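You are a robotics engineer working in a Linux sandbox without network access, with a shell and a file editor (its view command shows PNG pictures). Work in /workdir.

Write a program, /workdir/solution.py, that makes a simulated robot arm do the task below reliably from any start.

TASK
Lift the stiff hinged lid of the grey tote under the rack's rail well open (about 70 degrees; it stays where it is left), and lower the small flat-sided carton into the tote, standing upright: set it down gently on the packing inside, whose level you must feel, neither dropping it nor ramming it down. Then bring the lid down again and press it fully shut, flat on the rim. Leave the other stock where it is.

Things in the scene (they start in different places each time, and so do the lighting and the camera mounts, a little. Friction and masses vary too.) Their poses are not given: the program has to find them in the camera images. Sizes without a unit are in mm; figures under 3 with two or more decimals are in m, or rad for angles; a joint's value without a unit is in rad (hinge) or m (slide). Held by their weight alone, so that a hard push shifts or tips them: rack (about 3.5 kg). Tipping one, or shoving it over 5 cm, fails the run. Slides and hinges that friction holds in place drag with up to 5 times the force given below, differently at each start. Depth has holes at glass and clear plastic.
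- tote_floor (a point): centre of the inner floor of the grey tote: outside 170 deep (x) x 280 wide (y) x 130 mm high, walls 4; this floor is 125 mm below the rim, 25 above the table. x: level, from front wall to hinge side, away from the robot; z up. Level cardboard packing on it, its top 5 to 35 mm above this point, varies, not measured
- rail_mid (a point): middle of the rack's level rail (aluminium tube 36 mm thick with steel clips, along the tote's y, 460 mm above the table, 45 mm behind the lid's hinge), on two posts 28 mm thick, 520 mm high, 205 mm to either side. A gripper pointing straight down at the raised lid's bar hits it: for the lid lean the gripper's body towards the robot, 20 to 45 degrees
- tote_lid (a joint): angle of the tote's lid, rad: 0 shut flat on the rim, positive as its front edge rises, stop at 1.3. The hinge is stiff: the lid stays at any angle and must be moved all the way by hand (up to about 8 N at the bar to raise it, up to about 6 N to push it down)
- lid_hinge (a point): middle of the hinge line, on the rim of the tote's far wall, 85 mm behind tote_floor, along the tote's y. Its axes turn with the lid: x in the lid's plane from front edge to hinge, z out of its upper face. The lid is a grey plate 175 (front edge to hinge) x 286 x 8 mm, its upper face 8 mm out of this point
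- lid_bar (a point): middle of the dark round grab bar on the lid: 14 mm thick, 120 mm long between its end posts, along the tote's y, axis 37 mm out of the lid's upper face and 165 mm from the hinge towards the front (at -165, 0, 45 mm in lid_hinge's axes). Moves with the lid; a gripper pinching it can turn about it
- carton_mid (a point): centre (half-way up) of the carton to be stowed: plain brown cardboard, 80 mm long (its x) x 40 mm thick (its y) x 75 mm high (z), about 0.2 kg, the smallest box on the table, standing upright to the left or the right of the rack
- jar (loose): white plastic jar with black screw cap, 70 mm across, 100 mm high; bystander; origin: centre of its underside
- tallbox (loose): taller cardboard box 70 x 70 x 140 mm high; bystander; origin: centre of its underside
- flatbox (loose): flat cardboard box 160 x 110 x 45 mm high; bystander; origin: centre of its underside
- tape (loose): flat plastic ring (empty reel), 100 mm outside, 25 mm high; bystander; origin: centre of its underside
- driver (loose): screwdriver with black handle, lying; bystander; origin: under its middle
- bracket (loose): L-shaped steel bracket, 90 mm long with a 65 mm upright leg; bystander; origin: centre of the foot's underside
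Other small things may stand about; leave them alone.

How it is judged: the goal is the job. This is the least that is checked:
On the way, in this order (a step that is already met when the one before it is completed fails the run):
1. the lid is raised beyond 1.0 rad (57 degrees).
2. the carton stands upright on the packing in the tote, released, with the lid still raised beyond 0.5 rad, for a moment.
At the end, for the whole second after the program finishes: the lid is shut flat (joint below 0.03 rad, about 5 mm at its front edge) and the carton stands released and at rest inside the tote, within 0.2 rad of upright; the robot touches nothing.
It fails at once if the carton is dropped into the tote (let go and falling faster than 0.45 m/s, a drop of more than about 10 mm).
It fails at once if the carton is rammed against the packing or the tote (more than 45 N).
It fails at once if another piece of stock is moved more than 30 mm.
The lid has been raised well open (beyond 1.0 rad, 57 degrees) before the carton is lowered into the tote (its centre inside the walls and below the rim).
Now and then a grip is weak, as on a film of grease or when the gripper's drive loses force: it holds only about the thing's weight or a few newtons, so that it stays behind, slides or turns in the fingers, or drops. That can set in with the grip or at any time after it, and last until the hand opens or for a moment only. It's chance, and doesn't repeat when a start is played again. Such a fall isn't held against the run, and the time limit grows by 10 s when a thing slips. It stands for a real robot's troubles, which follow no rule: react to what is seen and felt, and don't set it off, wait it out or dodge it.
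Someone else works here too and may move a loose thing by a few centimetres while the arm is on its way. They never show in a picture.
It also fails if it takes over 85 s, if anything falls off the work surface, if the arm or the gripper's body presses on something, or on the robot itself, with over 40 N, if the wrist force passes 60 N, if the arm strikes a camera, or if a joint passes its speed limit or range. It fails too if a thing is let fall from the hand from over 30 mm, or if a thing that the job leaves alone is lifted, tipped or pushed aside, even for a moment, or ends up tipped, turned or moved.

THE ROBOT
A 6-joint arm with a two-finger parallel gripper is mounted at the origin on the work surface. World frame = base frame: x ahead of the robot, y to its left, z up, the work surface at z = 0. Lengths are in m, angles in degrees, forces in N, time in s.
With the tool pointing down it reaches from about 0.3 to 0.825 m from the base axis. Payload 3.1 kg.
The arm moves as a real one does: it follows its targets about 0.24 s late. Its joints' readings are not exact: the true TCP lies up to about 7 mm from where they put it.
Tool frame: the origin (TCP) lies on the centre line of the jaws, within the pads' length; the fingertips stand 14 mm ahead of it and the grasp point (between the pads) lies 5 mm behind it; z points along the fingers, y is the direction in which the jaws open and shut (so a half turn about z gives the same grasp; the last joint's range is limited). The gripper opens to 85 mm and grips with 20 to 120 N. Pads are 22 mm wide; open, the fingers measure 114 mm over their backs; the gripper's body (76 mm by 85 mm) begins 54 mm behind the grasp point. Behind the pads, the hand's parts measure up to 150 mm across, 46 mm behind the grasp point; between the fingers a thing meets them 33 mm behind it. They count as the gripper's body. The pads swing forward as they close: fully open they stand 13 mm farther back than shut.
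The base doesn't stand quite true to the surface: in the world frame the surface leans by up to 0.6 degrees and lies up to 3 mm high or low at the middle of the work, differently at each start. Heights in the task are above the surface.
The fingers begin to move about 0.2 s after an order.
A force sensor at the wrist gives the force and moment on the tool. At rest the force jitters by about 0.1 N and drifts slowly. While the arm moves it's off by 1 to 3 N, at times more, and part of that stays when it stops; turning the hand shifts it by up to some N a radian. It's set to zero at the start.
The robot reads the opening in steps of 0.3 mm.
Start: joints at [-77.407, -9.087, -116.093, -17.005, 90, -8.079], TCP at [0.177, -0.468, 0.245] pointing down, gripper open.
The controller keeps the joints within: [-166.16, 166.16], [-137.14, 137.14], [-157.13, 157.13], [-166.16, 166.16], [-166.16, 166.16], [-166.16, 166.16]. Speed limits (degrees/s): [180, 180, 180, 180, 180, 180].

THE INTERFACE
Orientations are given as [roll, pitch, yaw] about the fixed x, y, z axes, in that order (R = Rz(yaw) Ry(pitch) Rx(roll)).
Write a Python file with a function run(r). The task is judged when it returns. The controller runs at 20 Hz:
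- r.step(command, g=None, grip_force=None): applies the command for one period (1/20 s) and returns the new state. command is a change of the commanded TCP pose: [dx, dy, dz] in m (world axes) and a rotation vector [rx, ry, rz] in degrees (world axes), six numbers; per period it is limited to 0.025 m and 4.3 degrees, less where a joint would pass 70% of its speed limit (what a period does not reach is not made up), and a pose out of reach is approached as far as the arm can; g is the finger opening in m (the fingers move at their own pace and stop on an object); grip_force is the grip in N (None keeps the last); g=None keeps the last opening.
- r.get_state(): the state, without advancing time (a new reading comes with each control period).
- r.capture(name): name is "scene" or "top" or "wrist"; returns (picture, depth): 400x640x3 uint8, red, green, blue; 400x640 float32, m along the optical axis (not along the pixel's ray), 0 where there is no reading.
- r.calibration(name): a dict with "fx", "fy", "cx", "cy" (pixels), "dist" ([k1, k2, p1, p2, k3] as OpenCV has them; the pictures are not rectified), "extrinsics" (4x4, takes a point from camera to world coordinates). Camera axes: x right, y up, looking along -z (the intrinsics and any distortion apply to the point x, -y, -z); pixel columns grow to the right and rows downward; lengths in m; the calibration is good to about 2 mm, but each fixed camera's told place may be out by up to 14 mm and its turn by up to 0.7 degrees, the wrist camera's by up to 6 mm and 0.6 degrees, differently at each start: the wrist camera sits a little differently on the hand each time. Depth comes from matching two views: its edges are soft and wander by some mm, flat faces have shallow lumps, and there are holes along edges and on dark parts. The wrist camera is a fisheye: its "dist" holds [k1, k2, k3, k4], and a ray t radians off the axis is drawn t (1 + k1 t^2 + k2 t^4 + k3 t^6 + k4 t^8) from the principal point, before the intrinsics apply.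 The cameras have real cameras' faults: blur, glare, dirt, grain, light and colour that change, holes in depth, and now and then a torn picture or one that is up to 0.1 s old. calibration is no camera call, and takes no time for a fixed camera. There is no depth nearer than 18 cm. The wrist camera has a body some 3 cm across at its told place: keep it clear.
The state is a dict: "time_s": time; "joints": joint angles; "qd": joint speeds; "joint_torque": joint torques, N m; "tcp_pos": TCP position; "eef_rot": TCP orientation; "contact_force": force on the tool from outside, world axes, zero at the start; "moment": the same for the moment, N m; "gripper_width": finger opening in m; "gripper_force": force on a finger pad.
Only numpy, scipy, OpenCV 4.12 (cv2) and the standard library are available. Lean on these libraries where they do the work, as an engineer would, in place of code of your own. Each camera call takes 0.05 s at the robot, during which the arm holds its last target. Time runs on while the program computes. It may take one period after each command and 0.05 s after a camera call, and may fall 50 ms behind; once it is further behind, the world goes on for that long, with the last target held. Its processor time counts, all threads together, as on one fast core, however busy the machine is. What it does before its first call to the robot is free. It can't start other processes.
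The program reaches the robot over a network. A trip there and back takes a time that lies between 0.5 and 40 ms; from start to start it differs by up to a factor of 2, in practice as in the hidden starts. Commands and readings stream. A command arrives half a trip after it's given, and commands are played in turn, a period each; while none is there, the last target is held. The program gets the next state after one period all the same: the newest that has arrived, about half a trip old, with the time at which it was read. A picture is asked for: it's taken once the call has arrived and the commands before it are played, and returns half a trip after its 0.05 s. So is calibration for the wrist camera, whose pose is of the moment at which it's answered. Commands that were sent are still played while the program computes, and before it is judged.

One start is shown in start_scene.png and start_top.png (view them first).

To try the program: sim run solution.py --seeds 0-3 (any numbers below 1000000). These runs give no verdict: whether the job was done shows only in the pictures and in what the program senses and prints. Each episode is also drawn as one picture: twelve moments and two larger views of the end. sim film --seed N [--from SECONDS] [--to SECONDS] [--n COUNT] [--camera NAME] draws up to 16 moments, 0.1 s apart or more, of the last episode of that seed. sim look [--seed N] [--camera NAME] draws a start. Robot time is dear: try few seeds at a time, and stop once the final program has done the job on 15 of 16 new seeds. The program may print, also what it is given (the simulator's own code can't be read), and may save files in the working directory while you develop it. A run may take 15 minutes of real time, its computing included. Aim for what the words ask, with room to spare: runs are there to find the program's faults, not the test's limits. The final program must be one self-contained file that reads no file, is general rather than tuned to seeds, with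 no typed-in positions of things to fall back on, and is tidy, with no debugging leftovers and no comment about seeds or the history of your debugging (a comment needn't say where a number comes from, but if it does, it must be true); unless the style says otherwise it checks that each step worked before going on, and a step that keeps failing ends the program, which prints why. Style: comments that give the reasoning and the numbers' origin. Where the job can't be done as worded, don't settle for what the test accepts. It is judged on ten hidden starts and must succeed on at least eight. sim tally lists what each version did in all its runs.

View /workdir/start_scene.png

View /workdir/start_top.png

```bash
cd /workdir; ls -la; sim --help; sim run --help; sim look --help; sim film --help; nproc; python3 -V
```

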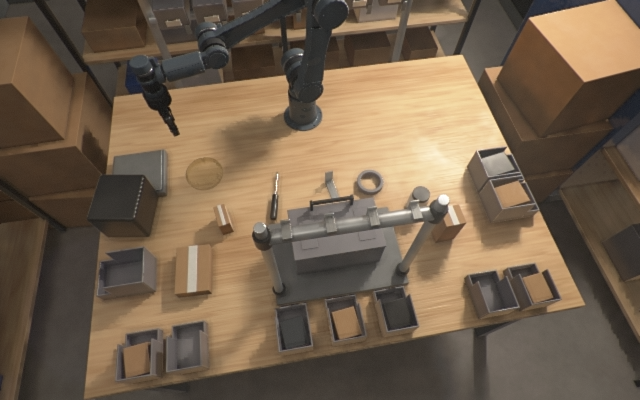

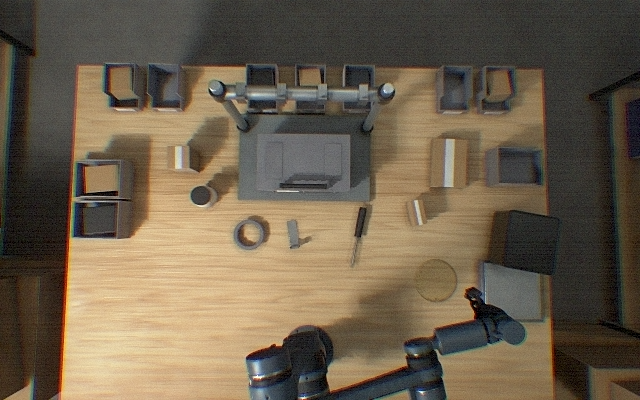

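```text
total 796
drwxr-xr-x  3 agent agent   4096 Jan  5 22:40 .
drwxr-xr-x 23 root  root    4096 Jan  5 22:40 ..
drwxr-xr-x  2 agent agent   4096 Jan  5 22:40 pics
-rw-r--r--  1 agent agent 323709 Jan  1  1970 start_scene.png
-rw-r--r--  1 agent agent 473485 Jan  1  1970 start_top.png
usage: sim [-h] {run,look,film,tally} ...

positional arguments:
  {run,look,film,tally}

options:
  -h, --help            show this help message and exit
usage: sim run [-h] [--seeds SEEDS] [--film] program

positional arguments:
  program

options:
  -h, --help     show this help message and exit
  --seeds SEEDS
  --film
usage: sim look [-h] [--seed SEED] [--camera CAMERA]

options:
  -h, --help       show this help message and exit
  --seed SEED
  --camera CAMERA
usage: sim film [-h] [--seed SEED] [--from START] [--to STOP] [--n N]
                [--camera CAMERA]

options:
  -h, --help       show this help message and exit
  --seed SEED
  --from START
  --to STOP
  --n N
  --camera CAMERA
4
Python 3.13.15
```

```bash
cd /workdir; mkdir -p data; cat > grab.py <<'E'
import numpy as np, pickle, glob
def run(r):
    d={'state':r.get_state()}
    for n in ('top','scene','wrist'):
        d[n]=dict(cal=r.calibration(n),fr=[r.capture(n) for _ in range(3)])
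    k='%.5f'%d['top']['cal']['extrinsics'][0][3]
    pickle.dump(d,open('data/g_%s.pkl'%k,'wb'))
    print(k)
    print(d['state'])
    for n in ('top','scene','wrist'): print(n,d[n]['cal'])
E
time sim run grab.py --seeds 0-1; ls data pics
```

```text
seed 0: ran (2.08 s)
  peaks (forces smoothed over 0.04 s; joint_speed as a share of its limit): {'wrist_N': 0.07, 'joint_speed': 0.0}
  printed:
    0.42717
    {'time_s': 0.0, 'joints': array([ -77.35325489,   -9.08129569, -116.47558128,  -16.57461036,
             90.10225387,   -8.08014659]), 'qd': array([ 0.03277861, -0.09923183, -0.16844982, -0.09990891, -0.16604795,
           -0.00023175]), 'joint_torque': array([-2.10054109e-03, -2.32869687e+01,  1.82684371e+01, -4.47047989e+00,
           -5.11648384e-03,  1.79434858e-02]), 'tcp_pos': array([ 0.17650833, -0.46380875,  0.24005556]), 'eef_rot': array([-179.78354208,    0.79716474,  -69.2723339 ]), 'contact_force': array([0., 0., 0.]), 'moment': array([-5.43076760e-05, -7.64126352e-04,  4.62227977e-04]), 'gripper_force': 0.0, 'gripper_width': 0.08544900000000001}
    top {'fx': 492.14, 'fy': 492.14, 'cx': 316.42, 'cy': 177.2, 'dist': array([0., 0., 0., 0., 0.]), 'extrinsics': array([[-0.01303069,  0.99464902, -0.10248669,  0.42717263],
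           [-0.99990353, -0.01345486, -0.00344849, -0.02476422],
           [-0.00480898,  0.10243187,  0.9947284 ,  1.63688655],
           [ 0.        ,  0.        ,  0.        ,  1.        ]])}
    scene {'fx': 391.46, 'fy': 391.02, 'cx': 321.97, 'cy': 201.88, 'dist': array([-0.05175,  0.06278,  0.00049,  0.00097, -0.02126]), 'extrinsics': array([[ 0.17992987, -0.87165799,  0.45589209,  1.08484047],
           [ 0.98357977,  0.15282607, -0.09599489, -0.11603762],
           [ 0.01400251,  0.46567859,  0.88484314,  1.31494196],
           [ 0.        ,  0.        ,  0.        ,  1.        ]])}
    wrist {'fx': 213.94, 'fy': 214.3, 'cx': 322.46, 'cy': 189.86, 'dist': array([-0.018  , -0.00667,  0.00139, -0.0001 ]), 'extrinsics': array([[-0.93483898,  0.33949403,  0.10401867,  0.18908656],
           [-0.35505211, -0.89067893, -0.28395255, -0.54040928],
           [-0.00375296, -0.30238196,  0.95317945,  0.3683615 ],
           [ 0.        ,  0.        ,  0.        ,  1.        ]])}
seed 1: ran (2.15 s)
  peaks (forces smoothed over 0.04 s; joint_speed as a share of its limit): {'wrist_N': 0.02, 'joint_speed': 0.0}
  printed:
    0.41227
    {'time_s': 0.0, 'joints': array([ -77.51948779,   -9.08231065, -116.10676111,  -16.56385895,
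             90.04142255,   -8.07834262]), 'qd': array([-0.06445721, -0.00834726, -0.03852004, -0.00096688,  0.16654465,
            0.13209117]), 'joint_torque': array([  0.17095016, -23.49266201,  27.69120645,  -4.62789203,
             0.05312423,   0.04193494]), 'tcp_pos': array([ 0.17538028, -0.46637891,  0.24353753]), 'eef_rot': array([-179.89426165,    0.45019992,  -69.44089624]), 'contact_force': array([0., 0., 0.]), 'moment': array([0.00885666, 0.0059041 , 0.00333729]), 'gripper_force': 0.0, 'gripper_width': 0.08544900000000001}
    top {'fx': 492.14, 'fy': 492.14, 'cx': 316.42, 'cy': 177.2, 'dist': array([0., 0., 0., 0., 0.]), 'extrinsics': array([[-2.02030038e-02,  9.94598713e-01, -1.01809818e-01,
             4.12268281e-01],
           [-9.99770782e-01, -2.08192796e-02, -4.99417210e-03,
            -1.47504425e-03],
           [-7.08680421e-03,  1.01685584e-01,  9.94791345e-01,
             1.65074669e+00],
           [ 0.00000000e+00,  0.00000000e+00,  0.00000000e+00,
             1.00000000e+00]])}
    scene {'fx': 391.46, 'fy': 391.02, 'cx': 321.97, 'cy': 201.88, 'dist': array([-0.05175,  0.06278,  0.00049,  0.00097, -0.02126]), 'extrinsics': array([[ 0.22660949, -0.85306489,  0.47003024,  1.10175139],
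           [ 0.97397053,  0.19577973, -0.11424403, -0.12935774],
           [ 0.00543518,  0.48368438,  0.87522561,  1.26393219],
           [ 0.        ,  0.        ,  0.        ,  1.        ]])}
    wrist {'fx': 213.94, 'fy': 214.3, 'cx': 322.46, 'cy': 189.86, 'dist': array([-0.018  , -0.00667,  0.00139, -0.0001 ]), 'extrinsics': array([[-0.93585559,  0.33704044,  0.1028497 ,  0.18770972],
           [-0.35237923, -0.89361509, -0.2779945 , -0.54224631],
           [-0.00178735, -0.29640481,  0.95506073,  0.3724782 ],
           [ 0.        ,  0.        ,  0.        ,  1.        ]])}
2 run
data:
g_0.41227.pkl
g_0.42717.pkl

pics:

real	0m8.997s
user	0m0.036s
sys	0m0.005s
```

```bash
cd /workdir; for s in 1 2 3 4 5 6; do sim look --seed $s --camera top; done; sim look --seed 0 --camera wrist; ls pics; cat > v1.py <<'E'
import numpy as np,cv2,pickle,glob
def cloud(cal,dep,fish=False):
    K=np.array([[cal['fx'],0,cal['cx']],[0,cal['fy'],cal['cy']],[0,0,1]])
    u,v=np.meshgrid(np.arange(640.),np.arange(400.))
    p=np.stack([u,v],-1).reshape(-1,1,2)
    n=(cv2.fisheye.undistortPoints(p,K,np.array(cal['dist'])) if fish else cv2.undistortPoints(p,K,np.array(cal['dist']))).reshape(400,640,2)
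    P=np.stack([n[...,0]*dep,-n[...,1]*dep,-dep],-1)
    E=cal['extrinsics']; W=P@E[:3,:3].T+E[:3,3]; W[dep==0]=np.nan
    return W
def col(z,lo,hi):
    c=cv2.applyColorMap(np.uint8(np.clip((np.nan_to_num(z)-lo)/(hi-lo),0,1)*255),cv2.COLORMAP_TURBO); c[np.isnan(z)]=0; return c
if __name__=='__main__':
    d=pickle.load(open('data/g_0.42717.pkl','rb'))
    rows=[]
    for n in ('top','scene','wrist'):
        im,dep=d[n]['fr'][0]
        W=cloud(d[n]['cal'],dep,n=='wrist')
        rows.append(np.hstack([im[...,::-1],col(W[...,2],-.03,.22)]))
        print(n,np.median(np.abs(dep-d[n]['fr'][1][1])))
    cv2.imwrite('o.png',np.vstack(rows))
E
python3 v1.py
```

View /workdir/o.png

```text
picture: /workdir/pics/look_1.png
picture: /workdir/pics/look_2.png
picture: /workdir/pics/look_3.png
picture: /workdir/pics/look_4.png
picture: /workdir/pics/look_5.png
picture: /workdir/pics/look_6.png
picture: /workdir/pics/look_7.png
look_1.png
look_2.png
look_3.png
look_4.png
look_5.png
look_6.png
look_7.png
top 0.005936146
scene 0.005001366
wrist 0.0
```

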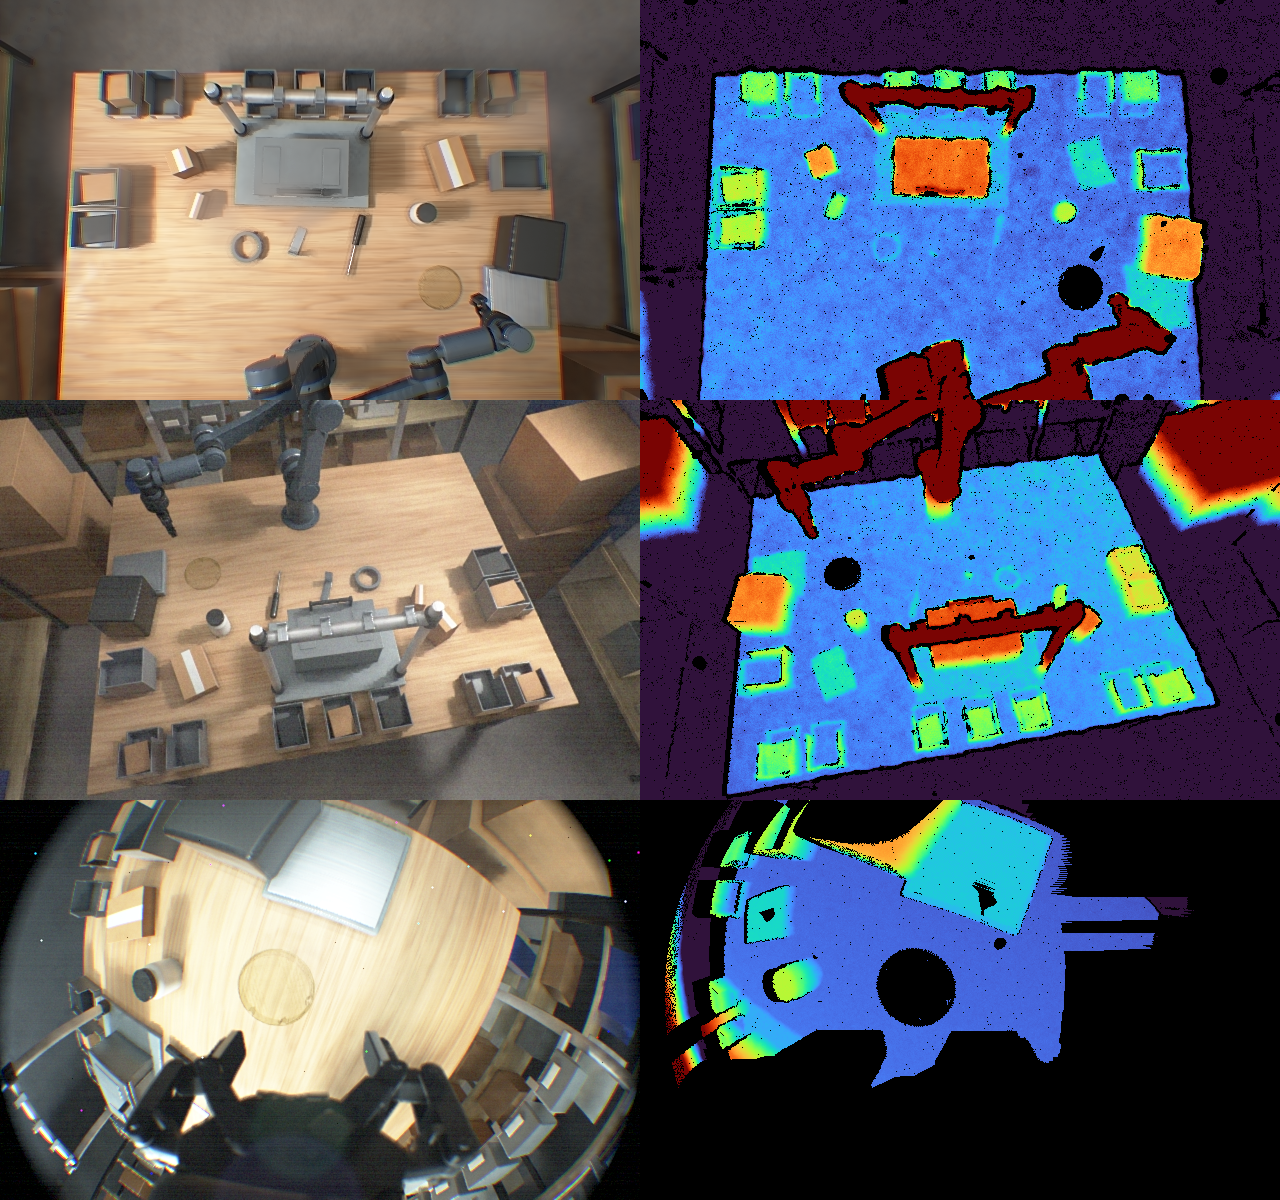

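```bash
cd /workdir; python3 -c "
import cv2,numpy as np
I=[cv2.imread('pics/look_%d.png'%i) for i in range(1,7)]
print(I[0].shape)
cv2.imwrite('o.png',np.vstack([np.hstack(I[i:i+2]) for i in (0,2,4)]))"
```

View /workdir/o.png

```text
(400, 640, 3)
```

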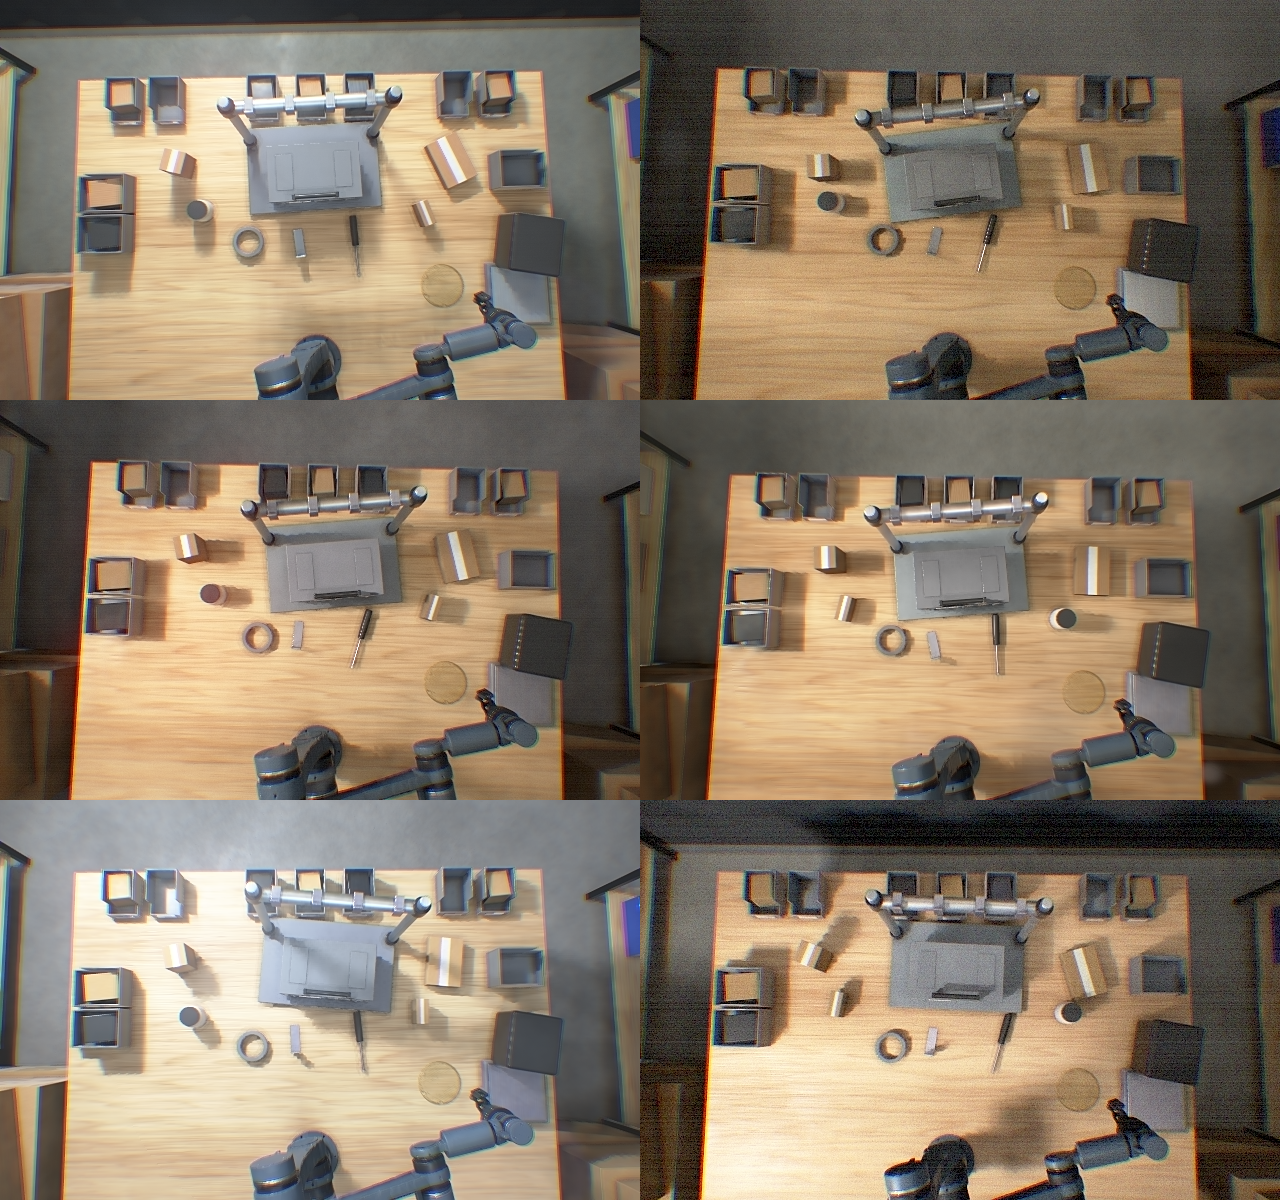

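```bash
cd /workdir; cat > base.py <<'E'
import cv2
import numpy as np
from scipy.spatial.transform import Rotation
DT=0.05
UP=np.array([0,0,1.])
def rot(axis,deg): return Rotation.from_rotvec(np.radians(deg)*np.asarray(axis,float)).as_matrix()
def down(yaw): return rot(UP,yaw)@np.diag([1.,-1,-1])
class Eyes:
    def __init__(s,r): s.r=r; s.rays={}
    def cloud(s,name,frames=1):
        cal=s.r.calibration(name)
        if name not in s.rays:
            K=np.array([[cal['fx'],0,cal['cx']],[0,cal['fy'],cal['cy']],[0,0,1]])
            p=np.dstack(np.meshgrid(np.arange(640.),np.arange(400.))).reshape(-1,1,2)
            f=cv2.fisheye.undistortPoints if name=='wrist' else cv2.undistortPoints
            n=f(p,K,np.array(cal['dist'],float)).reshape(400,640,2)
            s.rays[name]=np.dstack([n[...,0],-n[...,1],-np.ones((400,640))])
        fr=[s.r.capture(name) for _ in range(frames)]
        s.last=dict(name=name,cal=cal,fr=fr,state=s.r.get_state())
        D=np.array([f[1] for f in fr]); c=(D>0).sum(0)
        d=np.where(c>0,D.sum(0)/np.maximum(c,1),np.nan)
        E=np.array(cal['extrinsics'])
        return (s.rays[name]*d[...,None])@E[:3,:3].T+E[:3,3]
def plane(P,tols):
    A=np.c_[P[:,:2],np.ones(len(P))]; c=np.array([0,0,np.median(P[:,2])])
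    for t in tols:
        k=np.abs(A@c-P[:,2])<t; c=np.linalg.lstsq(A[k],P[k,2],rcond=None)[0]
    return c
def heights(W):
    P=W[::3,::3].reshape(-1,3); P=P[np.abs(P[:,2])<.04]
    c=plane(P,(.02,.01,.006)); return W[...,2]-W[...,:2]@c[:2]-c[2]
def blobs(mask,minpx):
    m=cv2.morphologyEx(np.uint8(mask),cv2.MORPH_CLOSE,np.ones((3,3)))
    m=cv2.morphologyEx(m,cv2.MORPH_OPEN,np.ones((3,3)))
    n,l,st,_=cv2.connectedComponentsWithStats(m)
    return [(l==i)&mask for i in range(1,n) if st[i,4]>=minpx]
def rect(P):
    (x,y),(a,b),ang=cv2.minAreaRect(np.float32(P[:,:2]*1000))
    if a<b: a,b,ang=b,a,ang+90
    return np.array([x,y])/1000,a/1000,b/1000,(ang+90)%180-90
class Arm:
    def __init__(s,r):
        s.r=r; s.s=r.get_state(); s.log=[]; s.sync()
    def sync(s):
        s.p=np.array(s.s['tcp_pos']); s.R=Rotation.from_euler('xyz',s.s['eef_rot'],degrees=True).as_matrix()
    def step(s,p=None,R=None,**k):
        p=s.p if p is None else p; R=s.R if R is None else R
        s.s=s.r.step(np.r_[p-s.p,Rotation.from_matrix(R@s.R.T).as_rotvec(degrees=True)],**k); s.p=np.array(p); s.R=R
        s.log.append((s.p,s.R,s.s))
    def wait(s,t,**k):
        for _ in range(round(t/DT)): s.step(**k)
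    def move(s,p,R=None,v=.3,w=65):
        R=s.R if R is None else R; p0,R0=s.p,s.R
        rv=Rotation.from_matrix(R@R0.T).as_rotvec()
        T=max(.4,1.57*np.linalg.norm(p-p0)/v,1.57*np.degrees(np.linalg.norm(rv))/w); n=int(np.ceil(T/DT))
        for i in range(1,n+1):
            u=(1-np.cos(np.pi*i/n))/2
            s.step(p0+u*(p-p0),Rotation.from_rotvec(u*rv).as_matrix()@R0)
E
cat base.py > t1.py; cat >> t1.py <<'E'
import pickle
def run(r):
    e=Eyes(r); a=Arm(r); views=[]
    W=e.cloud('top',3); views.append(e.last); h=heights(W)
    for m in blobs((h>.14)&(h<.178),500):
        c,L,B,y=rect(W[m]); print('lid',c,L,B,y)
        if abs(L-.286)<.03 and abs(B-.175)<.03: lid=c; ly=y%180-90
    for m in blobs(h>.055,60):
        c,L,B,y=rect(W[m]); H=np.percentile(h[m],75)
        if L<.12: print('box',c,L,B,y,H)
        if abs(L-.08)<.015 and abs(B-.04)<.015: car=c; cy=y
    def shot(n='wrist'):
        a.wait(.7); e.cloud(n,2); views.append(e.last); print(a.s['time_s'],a.s['joints'].round(1),((a.s['tcp_pos']-a.p)*1000).round(1),a.s['contact_force'].round(1))
    T=rot(UP,ly); o=np.r_[lid,0]
    a.move(a.p+[0,0,.08])
    a.move(o+T@[-.12,0,.32],T@down(-90)); shot()
    a.move(a.p,T@rot([0,1,0],-30)@down(-90)); shot()
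    a.move(a.p,T@rot([0,1,0],-30)@down(0)); shot(); shot('scene')
    a.move(a.p,T@rot([0,1,0],-30)@down(90)); shot()
    a.move(a.p,T@down(90)); shot()
    if car[1]<0: a.move(a.p,T@down(-30))
    a.move(np.r_[car,.3],down(180+cy)@rot([0,1,0],-10)); shot()
    a.move(np.r_[car,.17]); shot(); shot('scene')
    pickle.dump((views,a.log),open('data/t1_%.5f.pkl'%views[0]['cal']['extrinsics'][0][3],'wb'))
E
sim run t1.py --seeds 0-1; ls pics data
```

```text
seed 0: ran (21.59 s, 0.06 s of it while the program computed)
  peaks (forces smoothed over 0.04 s; joint_speed as a share of its limit): {'wrist_N': 1.95, 'joint_speed': 0.49}
  printed:
    lid [0.61412433 0.02747861] 0.28248086547851564 0.1728922882080078 88.26236724853516
    lid [ 0.36227252 -0.67007336] 0.16978936767578126 0.15394490051269533 -7.265106201171875
    box [ 0.88586829 -0.43396957] 0.09658808135986328 0.017189510345458986 -4.3807373046875 0.06508703993274997
    box [ 0.88309772 -0.62549805] 0.11305722045898438 0.09935208892822266 89.22564697265625 0.07401210543946152
    box [0.89352112 0.6227807 ] 0.11700033569335938 0.09986959075927734 -89.19199377298355 0.07335879899576127
    box [0.89637988 0.52956488] 0.085745361328125 0.015508898735046387 0.856008768081665 0.06817214528619726
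    box [ 0.88489514 -0.5295705 ] 0.08756695556640624 0.017045991897583008 1.914717197418213 0.06901385120235466
    box [0.64061853 0.41024808] 0.09366254425048828 0.08888621520996094 -60.775094985961914 0.138038101491843
    box [0.50137082 0.36773395] 0.0766873016357422 0.042982494354248044 -24.11803436279297 0.07369667768903032
    box [ 0.4745625  -0.36211118] 0.06493724060058594 0.06060152435302734 89.0234603881836 0.09711180384367464
    4.4833 [  -4.7  -12.4 -105.6   -3.    89.2   87.1] [-0.1 -4.1  5.2] [ 1.2 -0.5 -0.3]
    6.1333 [  -5.5  -22.4 -134.6  -51.9   91.    86.8] [ 0.4 -3.8  5.8] [ 1.2 -0.5  0.9]
    9.2333 [  -5.9  -22.5 -135.6  -53.9   91.9   -3.5] [-0.1 -4.   5.6] [-3.4 -1.7 -1.7]
    10.1333 [  -5.9  -22.5 -135.6  -53.9   91.9   -3.5] [-0.1 -4.   5.6] [-3.3 -1.8 -1.7]
    13.2 [  -6.4  -22.7 -135.2  -52.6   93.1  -94. ] [-0.  -4.   4.9] [-2.3 -6.9 -0.9]
    14.85 [  -5.4  -12.8 -106.1   -3.6   90.8  -93.6] [-0.  -4.2  5.5] [-3.  -7.  -0.2]
    17.55 [  32.1    7.   -94.   -16.3   82.5 -124.1] [ 0.1 -4.2  5.2] [ 1.4 -7.   0.2]
    19.15 [  32.1   15.2 -106.7  -37.3   82.5 -124.1] [ 0.3 -3.8  6. ] [ 1.4 -7.1  0.6]
    20.05 [  32.1   15.2 -106.7  -37.3   82.5 -124.1] [ 0.  -4.   5.3] [ 1.4 -6.8  0.5]
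seed 1: ran (25.86 s)
  peaks (forces smoothed over 0.04 s; joint_speed as a share of its limit): {'wrist_N': 1.67, 'joint_speed': 0.47}
  printed:
    lid [0.58319916 0.01499417] 0.286765869140625 0.1789326171875 -89.7893188148737
    lid [ 0.34997601 -0.65238214] 0.1654793701171875 0.1541043243408203 -11.285331726074219
    box [ 0.87078418 -0.51127112] 0.08972240447998046 0.015207312583923339 1.5308952331542969 0.06744497726184245
    box [ 0.8648822 -0.6015127] 0.11825128936767579 0.10356407928466797 86.46830749511719 0.07430037022370913
    box [0.87242194 0.18784503] 0.10152803802490235 0.08626639556884766 5.5611252784729 0.07201888088372156
    box [0.86794299 0.64671936] 0.11379553985595703 0.09834176635742188 87.6197280883789 0.07266160368046118
    box [0.87101422 0.54926813] 0.09000357055664063 0.024529251098632812 -2.5765609741210938 0.06672532390052448
    box [0.86776984 0.45708054] 0.08665296173095703 0.014102203369140625 6.89759635925293 0.06621076681674874
    box [0.63146436 0.46044757] 0.09195514678955079 0.07986116027832031 73.93960571289062 0.14103782150434138
    box [0.47631644 0.38990109] 0.0715140609741211 0.069355224609375 -78.75870609283447 0.10100543961703007
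    box [ 0.45118579 -0.34004337] 0.07821287536621094 0.03972776031494141 21.68950653076172 0.0739273813631365
    4.35 [  -6.9  -17.9 -110.4   -2.4   89.6   82.8] [ 1.  -1.5  1.7] [-0.9 -0.3  0.1]
    6.025 [  -9.   -29.7 -139.2  -49.1   94.    81.9] [ 1.5 -1.6  2.3] [-1.9 -0.4  0.1]
    9.15 [  -9.3  -29.8 -139.7  -50.1   94.7   -8.3] [ 1.1 -1.4  1.9] [-0.3  2.9  1.1]
    10.075 [  -9.3  -29.8 -139.7  -50.1   94.7   -8.4] [ 1.1 -1.3  1.9] [-0.4  2.9  1.1]
    13.1583 [  -9.7  -29.9 -139.5  -49.3   95.4  -98.7] [ 1.  -1.6  1.4] [-3.3  4.5 -0.5]
    14.8333 [  -7.3  -18.2 -110.6   -2.6   90.5  -97.7] [ 1.1 -1.5  2. ] [-2.2  4.6  0.1]
    21.8083 [ -47.8   -2.2 -103.   -14.1   99.   110.8] [ 0.5 -2.2  1.7] [-3.8  0.4 -0.2]
    23.4333 [ -47.7    6.6 -116.5  -36.4   99.   110.8] [ 1.4 -1.7  2.5] [-3.8  0.5 -0.3]
    24.3583 [ -47.7    6.6 -116.5  -36.4   99.   110.8] [ 1.2 -1.4  1.8] [-3.6  0.4 -0.4]
seed 0 drawn, picture: /workdir/pics/film_4_0.png
seed 1 drawn, picture: /workdir/pics/film_4_1.png
2 run
data:
g_0.41227.pkl
g_0.42717.pkl
t1_0.41227.pkl
t1_0.42717.pkl

pics:
film_4_0.png
film_4_1.png
look_1.png
look_2.png
look_3.png
look_4.png
look_5.png
look_6.png
look_7.png
```

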